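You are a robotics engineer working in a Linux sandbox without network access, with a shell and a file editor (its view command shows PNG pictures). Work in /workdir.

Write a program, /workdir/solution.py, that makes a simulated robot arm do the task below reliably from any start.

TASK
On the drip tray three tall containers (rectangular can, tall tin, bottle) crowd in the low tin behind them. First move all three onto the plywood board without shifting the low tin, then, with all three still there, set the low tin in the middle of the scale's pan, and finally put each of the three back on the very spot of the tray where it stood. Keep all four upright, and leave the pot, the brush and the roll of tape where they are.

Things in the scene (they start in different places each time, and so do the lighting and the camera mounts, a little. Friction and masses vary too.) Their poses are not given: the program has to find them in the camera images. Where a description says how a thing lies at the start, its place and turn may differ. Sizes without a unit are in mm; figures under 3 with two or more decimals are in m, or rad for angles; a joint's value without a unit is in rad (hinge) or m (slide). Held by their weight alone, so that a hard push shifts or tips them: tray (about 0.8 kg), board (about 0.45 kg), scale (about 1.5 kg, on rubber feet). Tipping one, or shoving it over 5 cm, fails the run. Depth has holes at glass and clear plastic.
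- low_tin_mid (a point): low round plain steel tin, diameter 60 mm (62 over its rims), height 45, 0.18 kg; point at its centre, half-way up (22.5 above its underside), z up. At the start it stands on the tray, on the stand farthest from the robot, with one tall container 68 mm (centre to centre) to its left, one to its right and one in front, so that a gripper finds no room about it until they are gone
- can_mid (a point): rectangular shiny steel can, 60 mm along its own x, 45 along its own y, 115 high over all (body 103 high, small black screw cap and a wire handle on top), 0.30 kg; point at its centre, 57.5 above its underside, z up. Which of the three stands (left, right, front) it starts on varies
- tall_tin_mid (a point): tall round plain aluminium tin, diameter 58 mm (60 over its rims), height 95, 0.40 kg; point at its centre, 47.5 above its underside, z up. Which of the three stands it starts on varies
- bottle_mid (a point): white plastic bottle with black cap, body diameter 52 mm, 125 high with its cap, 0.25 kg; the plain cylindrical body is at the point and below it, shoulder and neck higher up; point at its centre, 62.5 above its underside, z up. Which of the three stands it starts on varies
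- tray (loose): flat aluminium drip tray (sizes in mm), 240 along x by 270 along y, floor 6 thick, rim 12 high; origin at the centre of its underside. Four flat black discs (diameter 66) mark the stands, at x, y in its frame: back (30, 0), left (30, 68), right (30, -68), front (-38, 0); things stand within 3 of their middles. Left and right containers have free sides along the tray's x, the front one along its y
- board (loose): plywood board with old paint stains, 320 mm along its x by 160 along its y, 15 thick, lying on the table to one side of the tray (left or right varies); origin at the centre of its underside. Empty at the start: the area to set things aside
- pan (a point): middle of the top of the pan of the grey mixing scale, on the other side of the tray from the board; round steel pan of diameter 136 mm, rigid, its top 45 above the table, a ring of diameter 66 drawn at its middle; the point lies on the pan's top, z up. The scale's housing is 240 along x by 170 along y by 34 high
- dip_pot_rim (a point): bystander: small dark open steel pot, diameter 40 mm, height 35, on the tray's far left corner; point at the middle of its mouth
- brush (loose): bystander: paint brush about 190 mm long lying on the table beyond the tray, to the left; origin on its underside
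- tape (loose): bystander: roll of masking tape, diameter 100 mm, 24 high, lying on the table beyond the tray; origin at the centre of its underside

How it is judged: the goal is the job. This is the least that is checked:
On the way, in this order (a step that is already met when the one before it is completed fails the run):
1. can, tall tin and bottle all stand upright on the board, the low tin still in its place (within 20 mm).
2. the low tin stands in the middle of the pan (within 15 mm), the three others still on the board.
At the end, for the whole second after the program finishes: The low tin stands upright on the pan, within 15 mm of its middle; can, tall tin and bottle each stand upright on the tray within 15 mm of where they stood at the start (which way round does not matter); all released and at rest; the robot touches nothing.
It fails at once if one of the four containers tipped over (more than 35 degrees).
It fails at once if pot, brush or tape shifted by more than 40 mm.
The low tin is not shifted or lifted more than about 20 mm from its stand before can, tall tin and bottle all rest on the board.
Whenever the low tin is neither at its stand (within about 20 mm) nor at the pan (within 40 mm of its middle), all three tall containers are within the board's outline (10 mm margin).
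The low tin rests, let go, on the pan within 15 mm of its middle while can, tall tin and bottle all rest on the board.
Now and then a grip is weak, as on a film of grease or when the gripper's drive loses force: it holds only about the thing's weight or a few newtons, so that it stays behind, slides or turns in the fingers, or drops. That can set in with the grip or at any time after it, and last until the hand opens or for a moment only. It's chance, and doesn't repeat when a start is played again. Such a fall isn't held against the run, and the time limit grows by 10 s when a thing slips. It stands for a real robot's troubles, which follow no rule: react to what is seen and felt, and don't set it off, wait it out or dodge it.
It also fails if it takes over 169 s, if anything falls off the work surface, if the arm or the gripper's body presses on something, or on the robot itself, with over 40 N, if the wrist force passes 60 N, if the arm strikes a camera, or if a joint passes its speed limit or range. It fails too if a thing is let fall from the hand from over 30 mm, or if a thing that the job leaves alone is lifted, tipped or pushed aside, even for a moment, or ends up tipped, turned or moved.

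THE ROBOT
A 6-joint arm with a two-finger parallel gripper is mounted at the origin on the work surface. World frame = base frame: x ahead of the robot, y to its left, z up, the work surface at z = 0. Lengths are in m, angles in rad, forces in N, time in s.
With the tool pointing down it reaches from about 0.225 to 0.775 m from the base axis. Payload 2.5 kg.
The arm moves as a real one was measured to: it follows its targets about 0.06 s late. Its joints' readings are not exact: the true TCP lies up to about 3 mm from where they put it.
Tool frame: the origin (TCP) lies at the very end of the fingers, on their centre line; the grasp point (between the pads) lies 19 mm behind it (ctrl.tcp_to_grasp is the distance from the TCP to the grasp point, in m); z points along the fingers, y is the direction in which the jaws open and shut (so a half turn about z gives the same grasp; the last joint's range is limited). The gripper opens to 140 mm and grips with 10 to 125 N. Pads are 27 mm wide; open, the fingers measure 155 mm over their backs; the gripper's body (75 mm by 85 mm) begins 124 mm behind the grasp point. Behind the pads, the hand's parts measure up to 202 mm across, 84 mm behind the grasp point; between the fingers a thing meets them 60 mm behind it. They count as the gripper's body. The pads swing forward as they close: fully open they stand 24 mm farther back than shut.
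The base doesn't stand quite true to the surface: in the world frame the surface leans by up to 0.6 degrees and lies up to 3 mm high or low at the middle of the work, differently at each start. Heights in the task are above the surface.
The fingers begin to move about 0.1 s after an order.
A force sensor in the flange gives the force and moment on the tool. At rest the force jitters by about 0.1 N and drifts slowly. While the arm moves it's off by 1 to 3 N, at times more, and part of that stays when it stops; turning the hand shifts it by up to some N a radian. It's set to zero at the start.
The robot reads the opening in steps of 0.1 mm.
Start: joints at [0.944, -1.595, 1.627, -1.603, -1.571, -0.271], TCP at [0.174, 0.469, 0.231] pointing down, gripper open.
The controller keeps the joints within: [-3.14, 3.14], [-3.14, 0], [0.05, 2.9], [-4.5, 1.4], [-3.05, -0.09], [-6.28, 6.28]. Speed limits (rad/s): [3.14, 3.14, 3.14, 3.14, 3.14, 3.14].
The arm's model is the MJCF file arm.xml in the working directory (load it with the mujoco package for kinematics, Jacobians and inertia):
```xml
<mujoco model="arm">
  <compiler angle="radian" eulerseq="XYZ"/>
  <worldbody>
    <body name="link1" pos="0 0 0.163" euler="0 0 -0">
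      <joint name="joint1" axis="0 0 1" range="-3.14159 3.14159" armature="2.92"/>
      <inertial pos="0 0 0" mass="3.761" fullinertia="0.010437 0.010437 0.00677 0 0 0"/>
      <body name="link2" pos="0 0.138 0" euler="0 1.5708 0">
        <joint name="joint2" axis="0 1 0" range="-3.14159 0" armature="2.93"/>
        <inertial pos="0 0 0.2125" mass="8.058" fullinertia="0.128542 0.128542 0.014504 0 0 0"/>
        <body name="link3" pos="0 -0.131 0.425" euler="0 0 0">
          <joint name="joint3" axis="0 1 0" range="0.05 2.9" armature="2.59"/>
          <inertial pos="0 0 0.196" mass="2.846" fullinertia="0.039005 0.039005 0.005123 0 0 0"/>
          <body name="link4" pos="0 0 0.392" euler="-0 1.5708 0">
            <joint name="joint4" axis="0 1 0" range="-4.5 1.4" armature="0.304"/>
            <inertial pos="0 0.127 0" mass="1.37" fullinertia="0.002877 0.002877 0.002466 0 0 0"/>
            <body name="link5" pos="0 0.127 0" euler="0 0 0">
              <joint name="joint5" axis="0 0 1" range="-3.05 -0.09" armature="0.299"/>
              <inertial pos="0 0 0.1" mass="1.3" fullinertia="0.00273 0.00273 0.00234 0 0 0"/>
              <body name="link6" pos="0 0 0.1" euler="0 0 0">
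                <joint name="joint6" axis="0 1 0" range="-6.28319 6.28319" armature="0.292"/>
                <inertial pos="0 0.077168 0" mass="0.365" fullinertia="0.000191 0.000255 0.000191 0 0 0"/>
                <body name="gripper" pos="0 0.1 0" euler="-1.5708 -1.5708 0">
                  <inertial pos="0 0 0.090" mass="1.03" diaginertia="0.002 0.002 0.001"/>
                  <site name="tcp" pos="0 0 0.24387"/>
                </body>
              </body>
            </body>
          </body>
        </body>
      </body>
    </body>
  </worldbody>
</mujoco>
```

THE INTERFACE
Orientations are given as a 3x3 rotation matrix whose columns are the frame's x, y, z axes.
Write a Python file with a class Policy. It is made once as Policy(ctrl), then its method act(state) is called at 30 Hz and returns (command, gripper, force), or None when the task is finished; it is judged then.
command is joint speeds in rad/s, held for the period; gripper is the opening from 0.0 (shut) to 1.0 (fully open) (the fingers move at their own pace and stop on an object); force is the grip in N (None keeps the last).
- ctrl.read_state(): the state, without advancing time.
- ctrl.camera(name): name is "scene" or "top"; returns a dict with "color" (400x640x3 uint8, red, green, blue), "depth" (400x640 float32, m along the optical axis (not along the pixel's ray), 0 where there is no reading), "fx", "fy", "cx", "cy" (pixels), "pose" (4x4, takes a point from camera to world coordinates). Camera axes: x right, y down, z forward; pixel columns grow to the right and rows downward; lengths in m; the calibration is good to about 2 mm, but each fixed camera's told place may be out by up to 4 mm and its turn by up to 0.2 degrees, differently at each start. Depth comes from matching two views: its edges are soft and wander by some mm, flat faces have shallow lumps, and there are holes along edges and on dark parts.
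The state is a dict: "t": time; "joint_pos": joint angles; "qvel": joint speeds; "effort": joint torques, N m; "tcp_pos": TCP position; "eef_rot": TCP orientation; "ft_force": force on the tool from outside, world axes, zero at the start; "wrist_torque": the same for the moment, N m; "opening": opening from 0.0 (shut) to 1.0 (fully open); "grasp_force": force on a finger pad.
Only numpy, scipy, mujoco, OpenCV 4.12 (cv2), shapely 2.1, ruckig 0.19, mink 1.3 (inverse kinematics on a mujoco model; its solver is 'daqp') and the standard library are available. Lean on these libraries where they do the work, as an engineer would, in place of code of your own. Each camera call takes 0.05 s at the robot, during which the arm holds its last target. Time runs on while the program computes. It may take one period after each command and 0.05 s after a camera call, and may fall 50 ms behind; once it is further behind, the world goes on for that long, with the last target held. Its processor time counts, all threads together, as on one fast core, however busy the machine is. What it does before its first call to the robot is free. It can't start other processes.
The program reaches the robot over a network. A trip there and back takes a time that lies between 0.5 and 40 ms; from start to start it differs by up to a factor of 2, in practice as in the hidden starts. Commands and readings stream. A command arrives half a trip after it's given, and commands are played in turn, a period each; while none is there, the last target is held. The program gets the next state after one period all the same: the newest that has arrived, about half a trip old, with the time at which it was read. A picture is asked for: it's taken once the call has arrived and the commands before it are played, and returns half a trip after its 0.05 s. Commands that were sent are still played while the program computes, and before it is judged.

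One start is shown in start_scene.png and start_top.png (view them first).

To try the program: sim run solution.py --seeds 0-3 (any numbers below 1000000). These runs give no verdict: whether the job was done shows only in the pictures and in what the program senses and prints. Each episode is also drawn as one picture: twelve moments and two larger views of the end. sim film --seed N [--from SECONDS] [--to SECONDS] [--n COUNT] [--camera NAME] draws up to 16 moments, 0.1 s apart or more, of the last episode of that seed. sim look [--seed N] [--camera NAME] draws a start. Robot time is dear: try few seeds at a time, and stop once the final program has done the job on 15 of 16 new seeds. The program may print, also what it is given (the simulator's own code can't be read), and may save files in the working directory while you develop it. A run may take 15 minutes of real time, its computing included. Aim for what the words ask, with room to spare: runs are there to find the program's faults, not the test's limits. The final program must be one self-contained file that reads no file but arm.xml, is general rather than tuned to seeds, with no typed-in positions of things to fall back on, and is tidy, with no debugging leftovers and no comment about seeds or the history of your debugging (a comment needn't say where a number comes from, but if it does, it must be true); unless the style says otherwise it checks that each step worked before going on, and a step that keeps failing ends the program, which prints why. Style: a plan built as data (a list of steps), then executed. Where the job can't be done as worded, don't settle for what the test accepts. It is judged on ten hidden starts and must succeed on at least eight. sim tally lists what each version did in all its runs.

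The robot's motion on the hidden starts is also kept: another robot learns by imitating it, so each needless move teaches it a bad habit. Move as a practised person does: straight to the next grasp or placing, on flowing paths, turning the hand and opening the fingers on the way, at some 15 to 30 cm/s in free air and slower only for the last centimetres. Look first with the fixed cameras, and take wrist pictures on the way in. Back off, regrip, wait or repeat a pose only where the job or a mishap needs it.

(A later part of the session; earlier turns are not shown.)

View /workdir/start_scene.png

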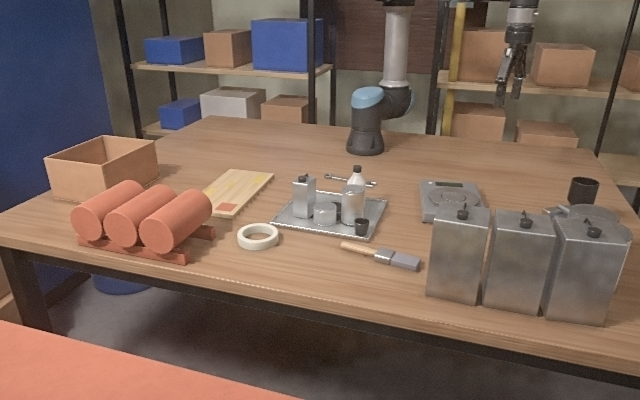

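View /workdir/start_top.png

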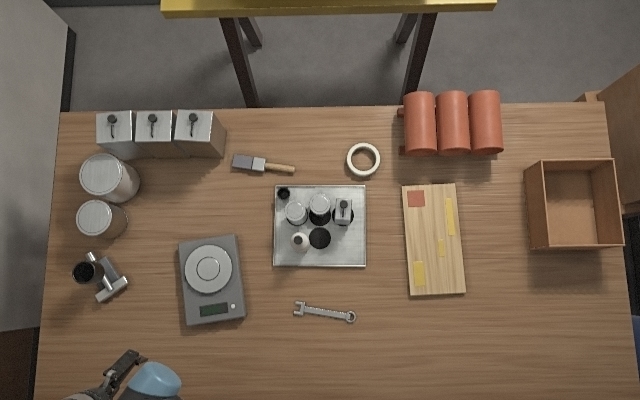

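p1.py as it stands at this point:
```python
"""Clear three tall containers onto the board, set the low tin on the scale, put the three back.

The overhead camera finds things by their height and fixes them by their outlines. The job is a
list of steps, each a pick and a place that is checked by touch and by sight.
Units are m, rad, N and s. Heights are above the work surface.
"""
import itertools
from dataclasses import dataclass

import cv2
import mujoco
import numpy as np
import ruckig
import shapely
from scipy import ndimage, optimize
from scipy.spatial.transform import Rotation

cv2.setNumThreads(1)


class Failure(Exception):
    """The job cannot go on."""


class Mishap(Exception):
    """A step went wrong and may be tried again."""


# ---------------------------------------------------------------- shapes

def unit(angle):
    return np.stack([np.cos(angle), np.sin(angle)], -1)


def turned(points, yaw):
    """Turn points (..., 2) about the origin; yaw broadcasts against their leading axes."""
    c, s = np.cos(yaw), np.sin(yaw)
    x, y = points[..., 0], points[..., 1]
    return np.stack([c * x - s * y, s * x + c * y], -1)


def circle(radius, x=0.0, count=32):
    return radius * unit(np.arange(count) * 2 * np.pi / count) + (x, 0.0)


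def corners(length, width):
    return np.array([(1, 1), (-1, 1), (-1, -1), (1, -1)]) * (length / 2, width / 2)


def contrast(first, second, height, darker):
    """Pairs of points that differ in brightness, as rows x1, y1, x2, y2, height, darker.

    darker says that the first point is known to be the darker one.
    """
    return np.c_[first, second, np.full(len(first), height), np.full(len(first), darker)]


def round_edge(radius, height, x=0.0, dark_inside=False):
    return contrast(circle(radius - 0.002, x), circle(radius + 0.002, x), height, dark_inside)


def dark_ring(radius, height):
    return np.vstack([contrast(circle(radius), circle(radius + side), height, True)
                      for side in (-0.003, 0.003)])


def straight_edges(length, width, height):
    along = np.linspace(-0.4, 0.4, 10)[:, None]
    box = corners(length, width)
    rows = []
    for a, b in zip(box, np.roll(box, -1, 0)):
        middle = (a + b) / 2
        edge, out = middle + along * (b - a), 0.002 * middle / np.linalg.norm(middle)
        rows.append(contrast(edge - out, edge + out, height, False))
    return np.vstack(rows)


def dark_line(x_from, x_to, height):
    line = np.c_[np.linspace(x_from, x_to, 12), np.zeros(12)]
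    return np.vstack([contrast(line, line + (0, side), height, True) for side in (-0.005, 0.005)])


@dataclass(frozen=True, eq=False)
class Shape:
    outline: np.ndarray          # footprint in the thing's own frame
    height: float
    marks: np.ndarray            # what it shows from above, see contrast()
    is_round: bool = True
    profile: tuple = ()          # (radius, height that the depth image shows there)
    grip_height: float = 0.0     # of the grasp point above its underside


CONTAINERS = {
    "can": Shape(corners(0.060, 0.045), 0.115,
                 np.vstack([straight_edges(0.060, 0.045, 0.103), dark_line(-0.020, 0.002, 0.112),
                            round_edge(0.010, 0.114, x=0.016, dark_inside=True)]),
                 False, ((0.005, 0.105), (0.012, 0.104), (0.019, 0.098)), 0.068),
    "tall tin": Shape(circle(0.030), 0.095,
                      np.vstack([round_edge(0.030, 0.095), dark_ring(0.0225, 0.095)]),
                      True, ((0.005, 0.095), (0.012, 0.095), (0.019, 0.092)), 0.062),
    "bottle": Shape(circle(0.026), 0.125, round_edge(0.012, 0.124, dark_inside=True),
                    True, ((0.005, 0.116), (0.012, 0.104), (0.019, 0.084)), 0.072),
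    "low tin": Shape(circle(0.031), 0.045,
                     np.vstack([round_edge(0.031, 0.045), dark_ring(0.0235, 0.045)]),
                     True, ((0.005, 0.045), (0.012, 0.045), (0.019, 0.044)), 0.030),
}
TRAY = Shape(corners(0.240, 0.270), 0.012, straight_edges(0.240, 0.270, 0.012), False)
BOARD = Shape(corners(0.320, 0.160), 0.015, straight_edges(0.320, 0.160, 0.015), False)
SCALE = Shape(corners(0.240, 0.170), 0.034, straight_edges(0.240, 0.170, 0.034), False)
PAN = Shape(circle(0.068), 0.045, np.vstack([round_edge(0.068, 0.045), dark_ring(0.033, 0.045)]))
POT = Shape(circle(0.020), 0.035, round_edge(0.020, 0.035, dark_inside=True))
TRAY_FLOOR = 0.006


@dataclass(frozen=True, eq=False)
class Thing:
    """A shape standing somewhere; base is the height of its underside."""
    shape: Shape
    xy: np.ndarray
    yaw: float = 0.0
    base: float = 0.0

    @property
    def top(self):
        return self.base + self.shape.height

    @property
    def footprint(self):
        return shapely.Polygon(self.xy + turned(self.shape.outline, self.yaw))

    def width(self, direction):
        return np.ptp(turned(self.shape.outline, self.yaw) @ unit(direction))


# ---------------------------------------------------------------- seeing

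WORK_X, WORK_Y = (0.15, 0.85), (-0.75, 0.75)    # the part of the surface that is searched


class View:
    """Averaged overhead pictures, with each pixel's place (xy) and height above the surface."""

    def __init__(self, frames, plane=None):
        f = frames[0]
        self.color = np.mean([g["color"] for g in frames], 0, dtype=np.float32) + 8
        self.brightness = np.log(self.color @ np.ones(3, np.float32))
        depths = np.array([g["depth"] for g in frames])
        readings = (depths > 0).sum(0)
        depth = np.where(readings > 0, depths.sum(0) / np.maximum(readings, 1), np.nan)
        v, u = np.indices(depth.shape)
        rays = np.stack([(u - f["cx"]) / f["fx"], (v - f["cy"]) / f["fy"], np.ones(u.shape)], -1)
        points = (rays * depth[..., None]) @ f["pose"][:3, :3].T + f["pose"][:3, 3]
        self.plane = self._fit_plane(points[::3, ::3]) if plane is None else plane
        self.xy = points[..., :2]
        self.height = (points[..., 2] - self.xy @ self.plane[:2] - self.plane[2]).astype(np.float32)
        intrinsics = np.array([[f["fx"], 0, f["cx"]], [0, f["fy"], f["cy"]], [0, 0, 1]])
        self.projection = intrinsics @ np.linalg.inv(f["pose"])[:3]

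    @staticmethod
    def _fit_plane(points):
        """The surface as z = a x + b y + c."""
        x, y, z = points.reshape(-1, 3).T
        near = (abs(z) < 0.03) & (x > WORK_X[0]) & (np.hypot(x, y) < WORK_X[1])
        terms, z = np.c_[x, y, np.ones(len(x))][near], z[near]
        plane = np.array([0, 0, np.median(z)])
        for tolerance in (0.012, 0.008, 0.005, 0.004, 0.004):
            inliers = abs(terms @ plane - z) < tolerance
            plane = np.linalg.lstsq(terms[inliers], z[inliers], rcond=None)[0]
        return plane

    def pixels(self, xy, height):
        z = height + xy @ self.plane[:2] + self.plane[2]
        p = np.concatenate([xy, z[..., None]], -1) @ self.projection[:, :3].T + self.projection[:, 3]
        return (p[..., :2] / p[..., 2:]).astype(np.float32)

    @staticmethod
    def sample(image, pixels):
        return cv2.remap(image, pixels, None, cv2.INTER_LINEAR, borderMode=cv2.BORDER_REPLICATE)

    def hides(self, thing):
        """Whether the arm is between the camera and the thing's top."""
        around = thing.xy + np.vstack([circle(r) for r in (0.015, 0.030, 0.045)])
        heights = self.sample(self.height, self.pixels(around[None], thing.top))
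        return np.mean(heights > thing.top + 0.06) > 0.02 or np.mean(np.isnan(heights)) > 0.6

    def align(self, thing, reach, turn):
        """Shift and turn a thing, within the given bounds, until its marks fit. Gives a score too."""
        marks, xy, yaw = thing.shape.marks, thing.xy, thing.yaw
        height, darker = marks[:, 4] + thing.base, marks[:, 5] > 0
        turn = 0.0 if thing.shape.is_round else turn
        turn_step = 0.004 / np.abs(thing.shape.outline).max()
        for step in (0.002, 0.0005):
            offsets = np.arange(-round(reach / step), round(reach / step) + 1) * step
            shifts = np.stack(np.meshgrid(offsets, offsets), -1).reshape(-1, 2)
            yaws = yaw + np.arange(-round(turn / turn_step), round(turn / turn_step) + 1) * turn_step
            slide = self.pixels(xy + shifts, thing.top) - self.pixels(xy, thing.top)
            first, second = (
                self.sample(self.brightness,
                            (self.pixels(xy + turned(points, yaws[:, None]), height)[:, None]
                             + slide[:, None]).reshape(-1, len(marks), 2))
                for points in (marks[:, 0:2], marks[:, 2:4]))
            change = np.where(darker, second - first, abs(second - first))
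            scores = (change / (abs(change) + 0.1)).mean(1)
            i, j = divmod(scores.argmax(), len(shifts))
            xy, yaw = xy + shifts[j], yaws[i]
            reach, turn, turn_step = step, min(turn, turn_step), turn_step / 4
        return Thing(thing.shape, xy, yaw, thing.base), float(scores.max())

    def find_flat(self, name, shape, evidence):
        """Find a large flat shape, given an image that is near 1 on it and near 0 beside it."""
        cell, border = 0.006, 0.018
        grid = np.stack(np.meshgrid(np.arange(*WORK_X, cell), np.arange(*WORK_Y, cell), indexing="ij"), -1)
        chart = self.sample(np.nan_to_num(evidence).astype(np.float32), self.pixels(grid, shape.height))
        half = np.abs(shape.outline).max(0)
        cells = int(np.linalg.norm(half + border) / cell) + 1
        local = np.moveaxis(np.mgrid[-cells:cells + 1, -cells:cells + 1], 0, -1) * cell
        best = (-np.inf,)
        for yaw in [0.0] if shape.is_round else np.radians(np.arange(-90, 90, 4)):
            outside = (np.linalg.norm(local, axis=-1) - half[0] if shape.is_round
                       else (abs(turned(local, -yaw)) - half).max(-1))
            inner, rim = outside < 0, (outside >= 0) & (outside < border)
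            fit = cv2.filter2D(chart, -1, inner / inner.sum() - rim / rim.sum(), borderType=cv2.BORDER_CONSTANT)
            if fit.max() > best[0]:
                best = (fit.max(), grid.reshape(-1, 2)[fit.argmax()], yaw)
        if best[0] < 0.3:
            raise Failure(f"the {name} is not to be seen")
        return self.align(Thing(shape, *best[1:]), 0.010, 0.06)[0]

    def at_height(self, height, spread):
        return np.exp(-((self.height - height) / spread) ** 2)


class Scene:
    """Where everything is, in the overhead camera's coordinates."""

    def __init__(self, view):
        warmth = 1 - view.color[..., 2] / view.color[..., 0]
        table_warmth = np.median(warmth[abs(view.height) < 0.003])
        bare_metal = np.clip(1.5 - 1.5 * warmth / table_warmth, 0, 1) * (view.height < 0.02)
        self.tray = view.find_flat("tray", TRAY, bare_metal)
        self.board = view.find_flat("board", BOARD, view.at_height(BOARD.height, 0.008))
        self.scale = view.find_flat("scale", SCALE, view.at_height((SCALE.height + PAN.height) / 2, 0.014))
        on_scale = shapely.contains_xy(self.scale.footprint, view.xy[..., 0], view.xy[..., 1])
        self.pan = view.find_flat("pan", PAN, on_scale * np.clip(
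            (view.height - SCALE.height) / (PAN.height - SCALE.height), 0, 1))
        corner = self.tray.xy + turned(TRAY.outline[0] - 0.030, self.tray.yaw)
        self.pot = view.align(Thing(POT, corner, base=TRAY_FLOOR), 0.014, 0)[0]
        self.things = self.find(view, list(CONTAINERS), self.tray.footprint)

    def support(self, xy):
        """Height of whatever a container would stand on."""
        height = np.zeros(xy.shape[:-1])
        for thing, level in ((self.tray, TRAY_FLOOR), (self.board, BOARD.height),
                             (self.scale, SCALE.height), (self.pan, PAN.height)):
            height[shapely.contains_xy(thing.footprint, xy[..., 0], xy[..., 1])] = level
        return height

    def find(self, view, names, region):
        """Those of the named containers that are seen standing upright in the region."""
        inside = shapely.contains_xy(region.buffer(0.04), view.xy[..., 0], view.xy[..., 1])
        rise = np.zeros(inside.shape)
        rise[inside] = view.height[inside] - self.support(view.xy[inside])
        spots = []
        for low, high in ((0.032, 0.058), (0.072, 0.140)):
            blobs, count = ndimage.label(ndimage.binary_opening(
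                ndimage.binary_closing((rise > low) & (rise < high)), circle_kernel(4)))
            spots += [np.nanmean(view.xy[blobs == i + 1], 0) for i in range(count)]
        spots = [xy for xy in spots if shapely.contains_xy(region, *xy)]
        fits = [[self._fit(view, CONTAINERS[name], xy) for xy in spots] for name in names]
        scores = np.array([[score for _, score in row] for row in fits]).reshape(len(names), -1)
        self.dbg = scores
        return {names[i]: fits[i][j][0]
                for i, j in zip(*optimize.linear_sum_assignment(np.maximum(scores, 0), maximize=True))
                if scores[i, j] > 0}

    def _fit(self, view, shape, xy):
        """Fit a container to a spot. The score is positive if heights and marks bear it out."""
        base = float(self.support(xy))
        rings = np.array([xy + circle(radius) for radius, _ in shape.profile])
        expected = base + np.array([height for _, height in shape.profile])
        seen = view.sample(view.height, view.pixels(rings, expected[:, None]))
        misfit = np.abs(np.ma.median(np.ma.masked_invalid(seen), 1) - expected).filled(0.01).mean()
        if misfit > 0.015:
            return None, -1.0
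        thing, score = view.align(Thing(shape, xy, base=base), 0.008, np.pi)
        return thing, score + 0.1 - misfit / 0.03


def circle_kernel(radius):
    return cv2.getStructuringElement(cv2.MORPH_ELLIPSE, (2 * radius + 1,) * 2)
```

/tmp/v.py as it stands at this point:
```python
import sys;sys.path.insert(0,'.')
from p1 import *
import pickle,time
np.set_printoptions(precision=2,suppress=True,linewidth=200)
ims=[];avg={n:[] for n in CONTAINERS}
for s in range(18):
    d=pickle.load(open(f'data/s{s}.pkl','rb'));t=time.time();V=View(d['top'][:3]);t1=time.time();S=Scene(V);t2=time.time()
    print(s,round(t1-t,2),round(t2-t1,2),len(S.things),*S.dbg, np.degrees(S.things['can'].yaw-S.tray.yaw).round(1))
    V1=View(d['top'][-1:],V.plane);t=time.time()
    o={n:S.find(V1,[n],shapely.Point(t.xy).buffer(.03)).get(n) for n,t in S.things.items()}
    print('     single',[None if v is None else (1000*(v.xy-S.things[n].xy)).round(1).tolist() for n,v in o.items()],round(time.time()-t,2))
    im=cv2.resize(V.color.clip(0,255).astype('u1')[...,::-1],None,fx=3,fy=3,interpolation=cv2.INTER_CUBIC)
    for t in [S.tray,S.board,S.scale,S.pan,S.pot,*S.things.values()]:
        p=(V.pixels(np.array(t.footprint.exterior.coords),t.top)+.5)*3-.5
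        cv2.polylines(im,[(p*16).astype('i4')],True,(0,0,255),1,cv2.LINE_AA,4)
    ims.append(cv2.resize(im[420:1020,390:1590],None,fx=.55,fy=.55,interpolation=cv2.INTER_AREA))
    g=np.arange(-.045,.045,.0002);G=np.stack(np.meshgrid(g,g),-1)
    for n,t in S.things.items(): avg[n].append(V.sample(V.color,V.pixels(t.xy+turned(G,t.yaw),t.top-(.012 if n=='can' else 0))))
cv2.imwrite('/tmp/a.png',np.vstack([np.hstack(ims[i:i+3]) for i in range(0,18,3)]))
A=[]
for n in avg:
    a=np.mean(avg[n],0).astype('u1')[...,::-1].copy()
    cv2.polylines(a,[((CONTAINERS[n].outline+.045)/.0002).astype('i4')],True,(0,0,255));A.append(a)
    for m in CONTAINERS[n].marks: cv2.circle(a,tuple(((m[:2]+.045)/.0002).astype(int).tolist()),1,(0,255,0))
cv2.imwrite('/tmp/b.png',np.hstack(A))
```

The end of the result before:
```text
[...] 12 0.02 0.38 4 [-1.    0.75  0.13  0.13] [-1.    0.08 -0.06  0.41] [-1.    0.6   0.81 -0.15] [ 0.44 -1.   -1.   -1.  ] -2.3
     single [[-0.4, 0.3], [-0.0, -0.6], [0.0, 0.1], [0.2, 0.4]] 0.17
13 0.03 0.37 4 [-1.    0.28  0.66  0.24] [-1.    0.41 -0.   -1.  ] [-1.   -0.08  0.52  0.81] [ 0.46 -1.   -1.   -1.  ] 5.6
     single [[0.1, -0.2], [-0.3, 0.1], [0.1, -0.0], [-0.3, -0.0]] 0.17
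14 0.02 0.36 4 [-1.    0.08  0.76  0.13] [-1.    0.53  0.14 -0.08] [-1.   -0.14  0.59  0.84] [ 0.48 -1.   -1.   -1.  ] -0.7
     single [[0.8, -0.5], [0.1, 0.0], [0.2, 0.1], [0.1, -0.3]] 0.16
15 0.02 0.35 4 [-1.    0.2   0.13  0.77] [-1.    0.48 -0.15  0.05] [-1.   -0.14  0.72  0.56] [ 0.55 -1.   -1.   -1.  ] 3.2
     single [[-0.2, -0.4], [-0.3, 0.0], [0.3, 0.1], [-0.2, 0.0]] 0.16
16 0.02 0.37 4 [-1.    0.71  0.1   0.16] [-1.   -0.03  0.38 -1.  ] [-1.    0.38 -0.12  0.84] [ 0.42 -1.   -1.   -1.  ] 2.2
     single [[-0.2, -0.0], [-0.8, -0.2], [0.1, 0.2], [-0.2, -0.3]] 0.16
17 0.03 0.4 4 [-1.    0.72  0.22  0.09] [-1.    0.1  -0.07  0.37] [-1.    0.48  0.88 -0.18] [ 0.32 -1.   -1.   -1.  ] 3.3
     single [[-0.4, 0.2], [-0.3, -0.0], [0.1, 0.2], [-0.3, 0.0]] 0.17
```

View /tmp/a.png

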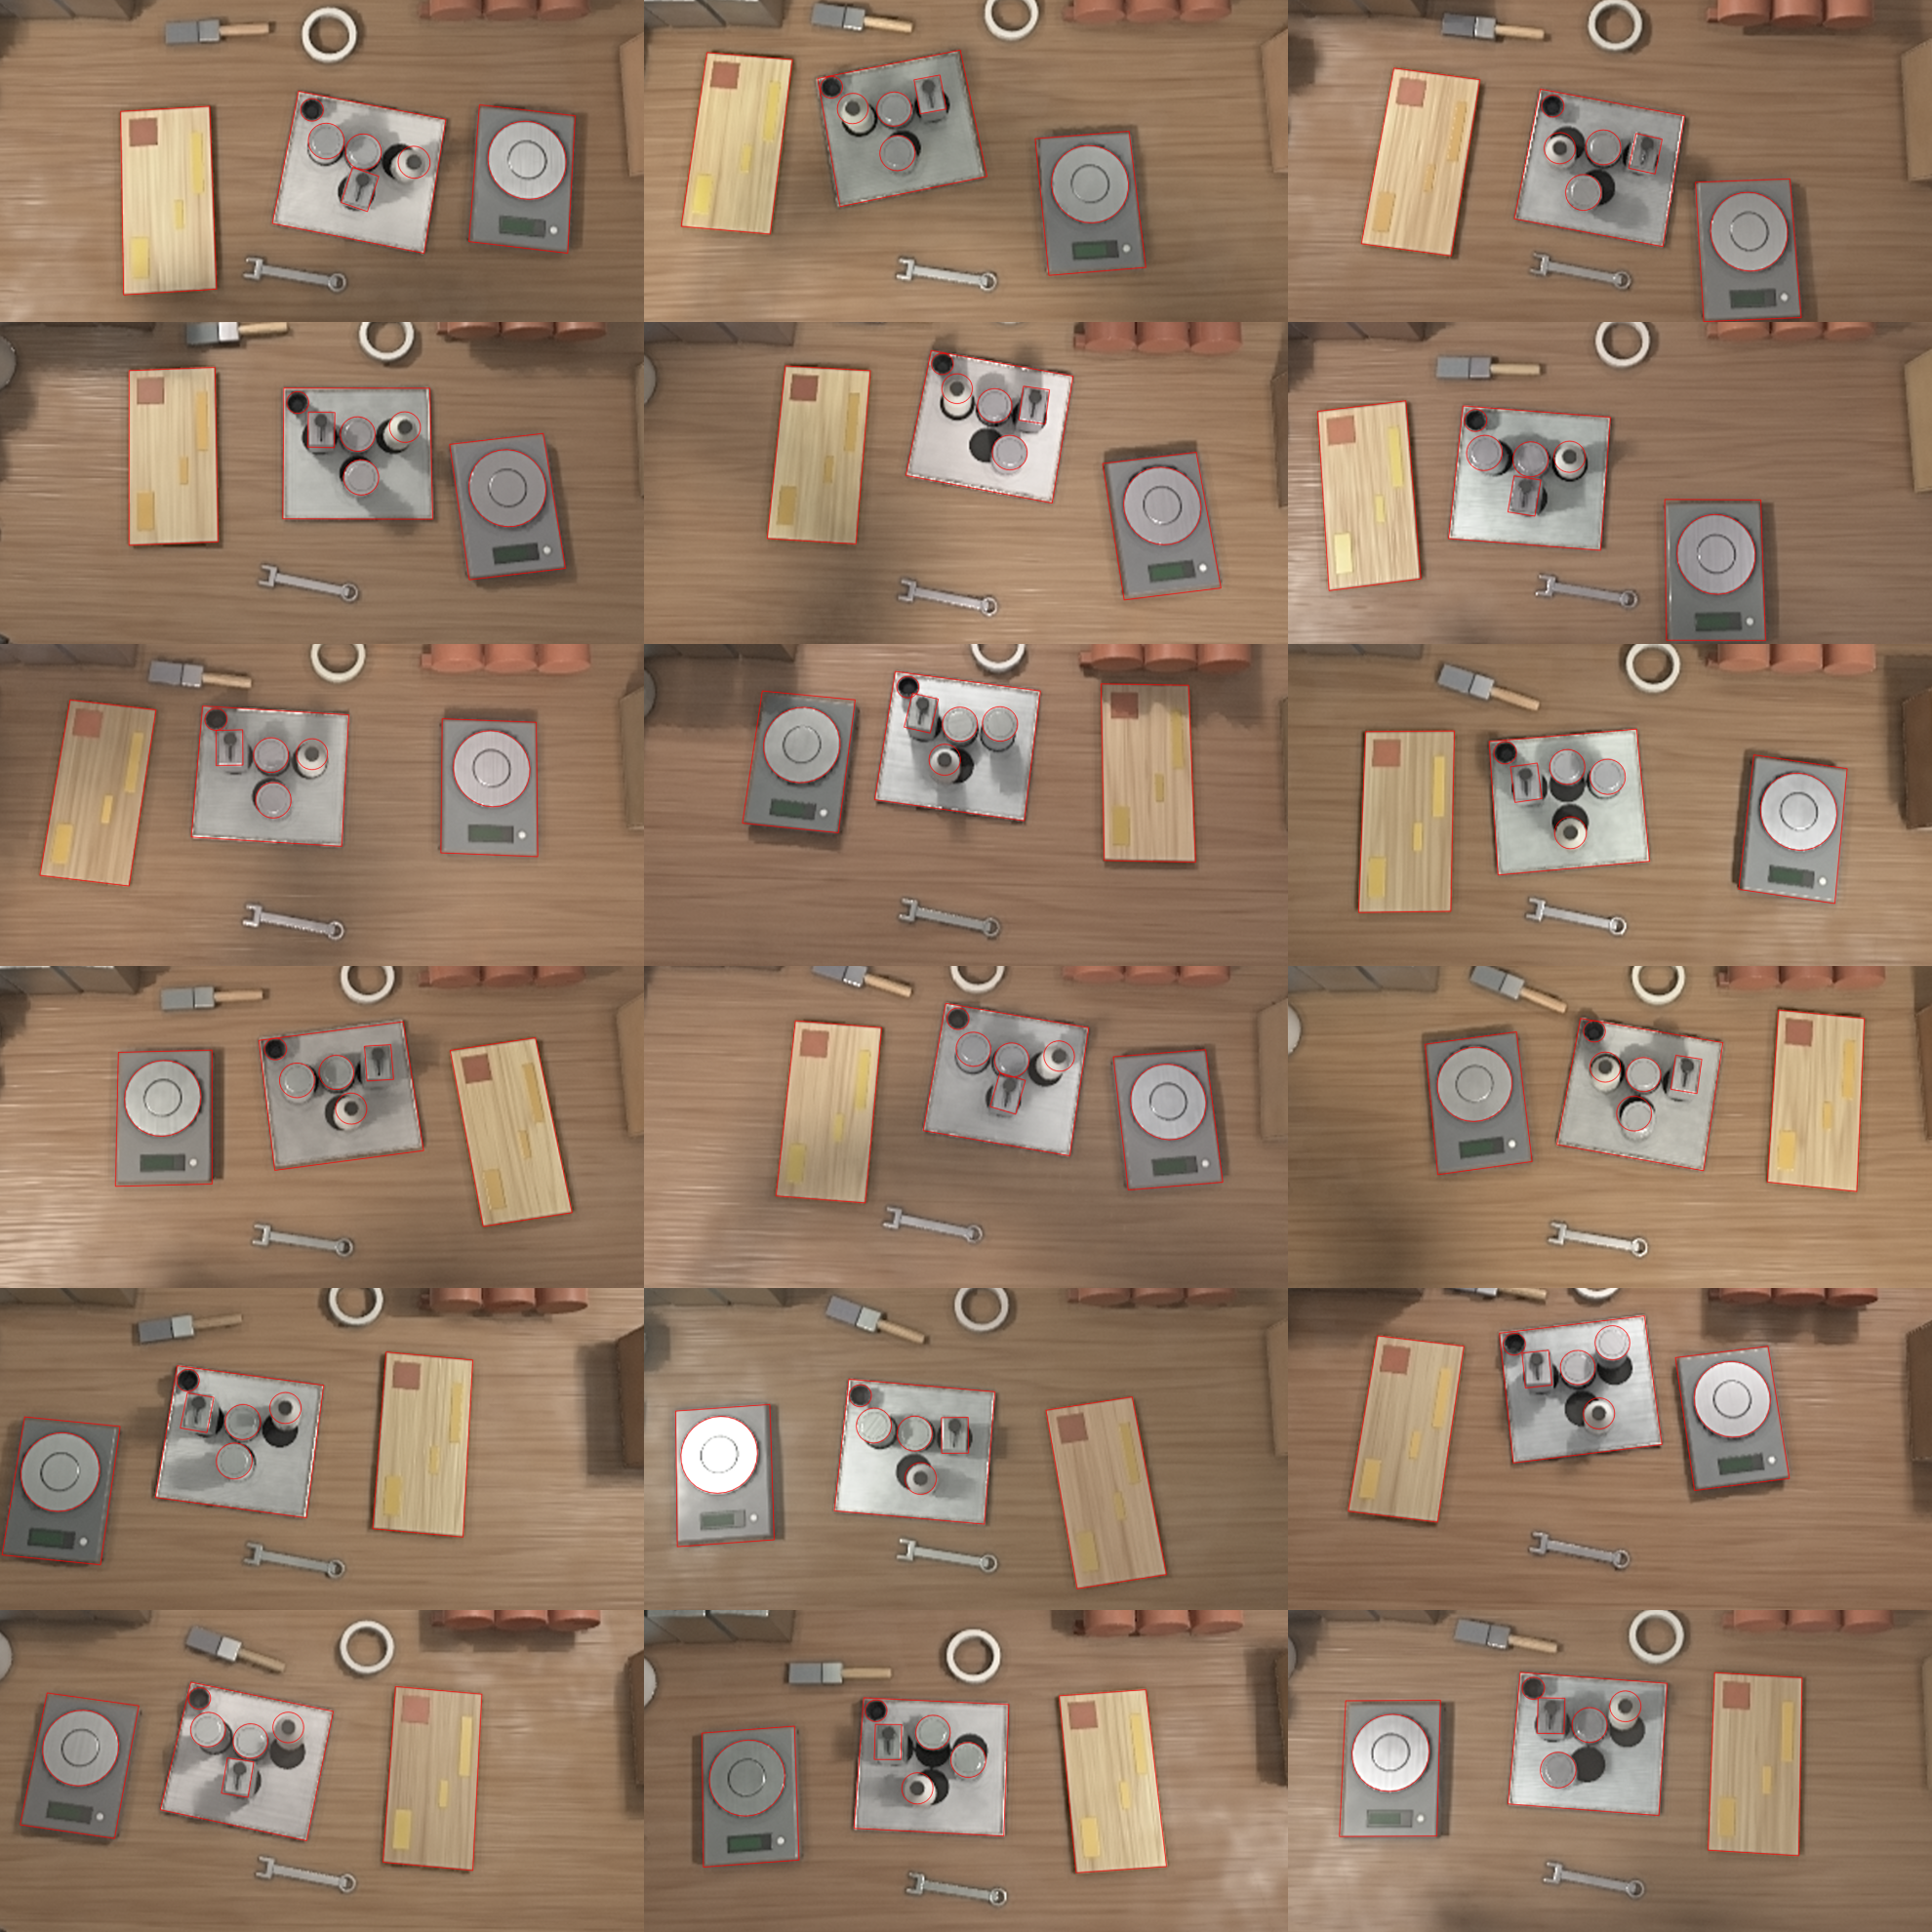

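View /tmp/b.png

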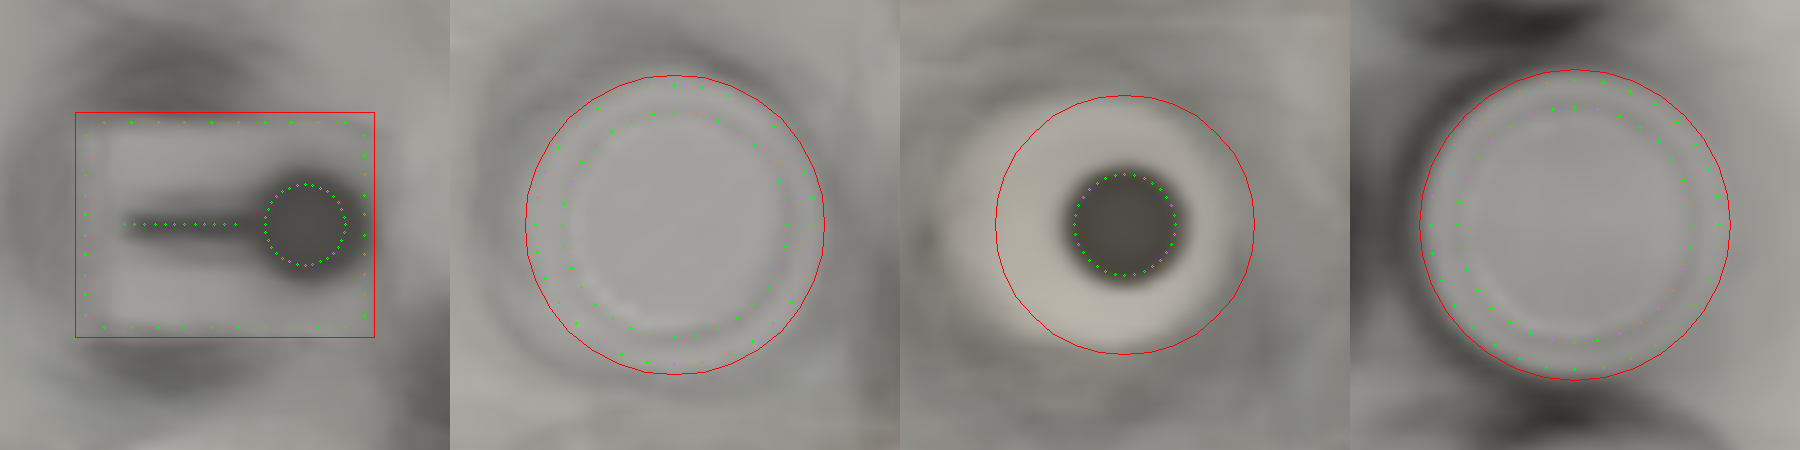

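```bash
cd /workdir; python - <<'E'
s=open('p1.py').read()
a=s.index('def contrast');b=s.index('@dataclass(frozen=True, eq=False)\nclass Shape')
s=s[:a]+'''def marks(points, across, height, kind):
    """Rows x, y, across x, across y, height, kind: what to expect across a line through the points."""
    across = np.broadcast_to(across, points.shape)
    return np.c_[points, across, np.full(len(points), height), np.full(len(points), kind)]


def round_marks(radius, height, kind, x=0.0):
    count = 64 if kind == DARK_LINE else 32
    return marks(circle(radius, x, count), circle(0.003 if kind == DARK_LINE else 0.002, 0, count), height, kind)


def box_marks(length, width, height):
    box = corners(length, width)
    return np.vstack([marks(np.linspace(a, b, 12)[1:-1], 0.002 * (a + b) / np.linalg.norm(a + b), height, EDGE)
                      for a, b in zip(box, np.roll(box, -1, 0))])


'''+s[b:]
s=s.replace('''def unit(angle)''','''EDGE, DARK_INSIDE, DARK_LINE = range(3)


def unit(angle)''').replace("shapes\n\nEDGE","shapes\n\nEDGE")
s=s.replace("straight_edges","box_marks").replace("see contrast()","see marks()")
s=s.replace('''dark_line(-0.020, 0.002, 0.112),
                            round_edge(0.010, 0.114, x=0.016, dark_inside=True)]''','''round_marks(0.010, 0.114, DARK_INSIDE, x=0.016),
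                            marks(np.linspace((-0.020, 0), (0, 0), 16), (0, 0.005), 0.112, DARK_LINE)]''')
import re
s=re.sub(r'round_edge\(([\d.]+), ([\d.]+), dark_inside=True\)',r'round_marks(\1, \2, DARK_INSIDE)',s)
s=re.sub(r'round_edge\(([\d.]+), ([\d.]+)\)',r'round_marks(\1, \2, EDGE)',s)
s=re.sub(r'dark_ring\(([\d.]+), ([\d.]+)\)',r'round_marks(\1, \2, DARK_LINE)',s)
a=s.index('    def align');b=s.index('    def find_flat')
s=s[:a]+'''    def align(self, thing, reach, turn):
        """Shift and turn a thing, within the given bounds, until its marks fit. Gives a score too."""
        points, across, height, kind = np.split(thing.shape.marks, [2, 4, 5], axis=1)
        height, kind = height.ravel() + thing.base, kind.ravel()
        xy, yaw, span = thing.xy, thing.yaw, reach
        turn = 0.0 if thing.shape.is_round else turn
        turn_step = 0.005 / np.abs(thing.shape.outline).max()
        for step in (0.0016, 0.0004):
            shifts = np.stack(np.meshgrid(*[steps(span, step)] * 2), -1).reshape(-1, 2)
            yaws = yaw + steps(turn, turn_step)
            slide = self.pixels(xy + shifts, thing.top) - self.pixels(xy, thing.top)
            inner, middle, outer = (
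                self.sample(self.brightness,
                            (self.pixels(xy + turned(points + side * across, yaws[:, None]), height)[:, None]
                             + slide[:, None]).reshape(-1, len(points), 2))
                for side in (-1, 0, 1))
            change = np.where(kind == EDGE, abs(outer - inner),
                              np.where(kind == DARK_INSIDE, outer - inner, 3 * (np.minimum(inner, outer) - middle)))
            scores = (change / (abs(change) + 0.1)).mean(1).reshape(len(yaws), -1)
            scores -= 0.05 * np.sum((xy + shifts - thing.xy) ** 2, 1) / reach ** 2
            i, j = np.unravel_index(scores.argmax(), scores.shape)
            xy, yaw = xy + shifts[j], yaws[i]
            span, turn, turn_step = step, min(turn, turn_step), turn_step / 4
        return Thing(thing.shape, xy, yaw, thing.base), float(scores.max())

'''+s[b:]
s=s.replace('''def circle(radius''','''def steps(span, step):
    """Multiples of step from -span to span."""
    return np.arange(-round(span / step), round(span / step) + 1) * step


def circle(radius''')
s=s.replace("return thing, score + 0.1","self.off=getattr(self,'off',[])+[(shape.height,score,thing.xy-xy)]\n        return thing, score + 0.1")
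open('p1.py','w').write(s)
E
python /tmp/v.py; cat > /tmp/w.py <<'E'
import sys;sys.path.insert(0,'.')
from p1 import *
import pickle
D=[]
for s in range(18):
    d=pickle.load(open(f'data/s{s}.pkl','rb'));V=View(d['top'][:3]);S=Scene(V);D.append((V,S))
    print(s,[(1000*max([o for o in S.off if o[0]==h],key=lambda o:o[1])[2]).round(1).tolist() for h in (.115,.095,.125,.045)])
import dataclasses
for x in (.012,.013,.014,.015,.016,.017,.018):
    sh=dataclasses.replace(CONTAINERS['can'],marks=np.vstack([box_marks(0.060, 0.045, 0.103), round_marks(0.010, 0.114, DARK_INSIDE, x=x)]))
    print(x,np.mean([V.align(dataclasses.replace(S.things['can'],shape=sh),.008,.1)[1] for V,S in D]))
for n,h,R in(('tall tin',.095,.03),('low tin',.045,.031)):
  for r in (.0215,.022,.0225,.023,.0235,.024,.0245):
    sh=dataclasses.replace(CONTAINERS[n],marks=round_marks(r,h,DARK_LINE))
    print(n,r,np.mean([V.align(dataclasses.replace(S.things[n],shape=sh),.008,.1)[1] for V,S in D]))
E
python /tmp/w.py
```

```text
0 0.04 0.4 4 [-1.    0.09  0.23  0.8 ] [-1.    0.41 -0.35 -0.02] [-1.   -0.25  0.84  0.38] [ 0.45 -1.   -1.   -1.  ] -8.0
     single [[-0.1, 0.3], [0.0, 0.1], [-0.1, 0.1], [-0.1, 0.0]] 0.18
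1 0.03 0.41 4 [-1.    0.79  0.24  0.11] [-1.   -0.22 -0.2   0.4 ] [-1.    0.53  0.77 -0.25] [ 0.42 -1.   -1.   -1.  ] -1.0
     single [[-0.1, 0.1], [-0.0, -0.3], [-0.3, -0.1], [-0.1, -0.1]] 0.18
2 0.02 0.38 4 [-1.    0.69  0.16  0.19] [-1.   -0.21 -0.24  0.32] [-1.    0.5   0.85 -0.12] [ 0.36 -1.   -1.   -1.  ] -2.5
     single [[-3.9, 1.6], [-0.0, -0.1], [-0.1, 0.1], [-0.3, -0.3]] 0.16
3 0.02 0.39 4 [-1.    0.76  0.21  0.13] [-1.   -0.04 -0.19  0.55] [-1.    0.3   0.85 -0.21] [ 0.41 -1.   -1.   -1.  ] -1.5
     single [[0.2, -0.2], [-0.1, -0.2], [0.3, 0.2], [0.2, 0.2]] 0.17
4 0.03 0.39 4 [-1.    0.22  0.8   0.07] [-1.   -0.27 -0.16  0.45] [-1.    0.76  0.55 -0.29] [ 0.49 -1.   -1.   -1.  ] 2.8
     single [[0.0, 0.0], [-0.1, -0.1], [0.3, 0.0], [-0.1, 0.0]] 0.16
5 0.03 0.39 4 [-1.    0.13  0.08  0.66] [-1.    0.35 -0.26 -0.18] [-1.   -0.21  0.78  0.36] [ 0.22 -1.   -1.   -1.  ] -6.5
     single [[-1.4, 0.1], [0.2, -0.3], [0.2, 0.2], [-0.3, -0.1]] 0.17
6 0.02 0.4 4 [-1.    0.75  0.09  0.08] [-1.   -0.13 -0.36  0.46] [-1.    0.38  0.81 -0.19] [ 0.53 -1.   -1.   -1.  ] 2.5
     single [[0.1, 0.1], [-0.3, -0.2], [-0.3, 0.1], [-0.1, -0.2]] 0.17
7 0.02 0.4 4 [-1.    0.75  0.09  0.09] [-1.   -0.05  0.53 -0.28] [-1.    0.52 -0.24  0.72] [ 0.52 -1.   -1.   -1.  ] -5.4
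     single [[-0.1, 0.0], [-0.0, 0.0], [-0.0, -0.1], [-0.2, -0.2]] 0.17
8 0.02 0.39 4 [-1.    0.1   0.74 -1.  ] [-1.    0.44 -0.15 -1.  ] [-1.   -0.26  0.37  0.67] [ 0.42 -1.   -1.   -1.  ] 3.0
     single [[-0.1, -0.8], [0.3, -0.1], [0.4, -0.1], [0.1, 0.1]] 0.17
9 0.02 0.39 4 [-1.    0.67  0.11  0.01] [-1.   -0.08  0.37 -0.25] [-1.    0.38 -0.19  0.69] [ 0.26 -1.   -1.   -1.  ] -6.0
     single [[-0.5, -0.1], [0.3, -0.0], [0.2, -0.1], [0.1, -0.1]] 0.16
10 0.03 0.41 4 [-1.   -0.04  0.22  0.63] [-1.    0.31 -0.37 -0.07] [-1.   -0.24  0.74  0.37] [ 0.46 -1.   -1.   -1.  ] -8.3
     single [[0.3, -0.1], [-0.2, -0.1], [-0.2, 0.0], [0.4, -0.0]] 0.17
11 0.03 0.41 4 [-1.    0.21  0.79  0.19] [-1.   -0.13 -0.16  0.41] [-1.    0.94  0.2  -0.22] [ 0.49 -1.   -1.   -1.  ] 1.0
     single [[0.0, 0.2], [-0.3, -0.2], [0.1, 0.2], [-0.1, -0.2]] 0.18
12 0.03 0.42 4 [-1.    0.74  0.02  0.12] [-1.   -0.16 -0.41  0.42] [-1.    0.53  0.81 -0.22] [ 0.45 -1.   -1.   -1.  ] -2.0
     single [[-0.1, -0.4], [0.2, -0.0], [-0.5, -0.1], [0.2, -0.2]] 0.17
13 0.01 0.4 4 [-1.    0.25  0.68  0.09] [-1.    0.45 -0.3  -1.  ] [-1.   -0.12  0.43  0.81] [ 0.47 -1.   -1.   -1.  ] 5.5
     single [[0.3, 0.5], [-0.0, -0.2], [-0.1, -0.1], [0.2, -0.0]] 0.17
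14 0.04 0.41 4 [-1.    0.08  0.77  0.1 ] [-1.    0.59 -0.11 -0.3 ] [-1.   -0.21  0.5   0.83] [ 0.51 -1.   -1.   -1.  ] 0.6
     single [[0.1, 0.0], [-0.1, 0.0], [-0.1, 0.4], [0.2, -0.2]] 0.17
15 0.01 0.41 4 [-1.    0.2   0.    0.77] [-1.    0.53 -0.39 -0.18] [-1.   -0.22  0.71  0.47] [ 0.63 -1.   -1.   -1.  ] 3.4
     single [[-0.0, -0.1], [0.0, -0.3], [0.3, 0.1], [-0.0, -0.2]] 0.17
16 0.03 0.4 4 [-1.    0.71  0.12  0.02] [-1.   -0.22  0.3  -1.  ] [-1.    0.28 -0.2   0.83] [ 0.44 -1.   -1.   -1.  ] 1.7
     single [[0.1, -0.4], [-0.0, -0.5], [-0.3, 0.2], [0.1, 0.1]] 0.17
17 0.02 0.39 4 [-1.    0.73  0.1   0.09] [-1.   -0.1  -0.39  0.29] [-1.    0.4   0.88 -0.27] [ 0.29 -1.   -1.   -1.  ] 3.1
     single [[0.0, -0.2], [0.1, -0.0], [-0.2, -0.3], [-0.5, -0.1]] 0.17
0 [[-1.2, 1.6], [1.2, 0.4], [0.4, -5.2], [-1.6, 0.0]]
1 [[-0.4, 0.8], [-0.4, 0.8], [2.0, 5.2], [-1.6, 2.0]]
2 [[-2.0, -0.8], [-3.2, -1.2], [3.2, 0.8], [1.2, 2.4]]
3 [[0.0, 1.6], [0.0, 2.8], [4.4, -4.8], [0.8, 0.8]]
4 [[-0.8, -2.8], [1.2, 0.4], [4.0, 0.0], [2.0, -0.8]]
5 [[-2.0, 0.0], [3.2, 0.8], [4.8, 0.4], [0.8, 3.2]]
6 [[-0.4, 1.6], [-0.4, 1.6], [2.0, -2.8], [-1.2, -0.8]]
7 [[-2.4, -1.2], [1.6, -0.8], [2.4, -1.2], [1.6, -2.4]]
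8 [[2.4, 2.4], [0.0, -0.4], [0.8, 2.0], [2.0, -1.2]]
9 [[3.2, -0.4], [3.2, 1.6], [3.2, 0.8], [2.8, 0.8]]
10 [[-0.8, -1.6], [-1.6, -0.4], [0.4, -4.4], [-2.4, -1.6]]
11 [[3.6, -1.2], [-0.8, -0.4], [1.2, 1.2], [1.6, 1.2]]
12 [[-4.4, 2.8], [-1.6, 1.2], [1.2, 0.8], [0.8, 3.6]]
13 [[-2.0, -0.4], [-2.4, 1.6], [-1.2, -1.6], [0.0, -0.4]]
14 [[-1.6, 0.8], [2.0, -1.6], [2.4, 2.0], [2.8, 2.0]]
15 [[-2.8, 2.0], [0.8, 1.6], [2.4, -2.0], [0.4, -0.8]]
16 [[0.8, 2.4], [-1.2, -2.0], [0.0, 0.8], [0.0, -0.4]]
17 [[-3.6, -0.4], [-2.0, 0.0], [2.4, 0.8], [1.2, -0.8]]
0.012 0.6514783998330435
0.013 0.6565051343705919
0.014 0.6609089109632704
0.015 0.6610691911644406
0.016 0.6567505531840854
0.017 0.6505965259340074
0.018 0.6444823940594991
tall tin 0.0215 0.20511933457520273
tall tin 0.022 0.2475485588527388
tall tin 0.0225 0.25536460388037896
tall tin 0.023 0.20756777360414466
tall tin 0.0235 0.12569610888345373
tall tin 0.024 0.05373947467241022
tall tin 0.0245 0.016983995421065226
low tin 0.0215 0.06508762415291534
low tin 0.022 0.07391171710979608
low tin 0.0225 0.13304279295132598
low tin 0.023 0.2099296955598725
low tin 0.0235 0.2473001591861248
low tin 0.024 0.23698107704209784
low tin 0.0245 0.14178462140262127
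```

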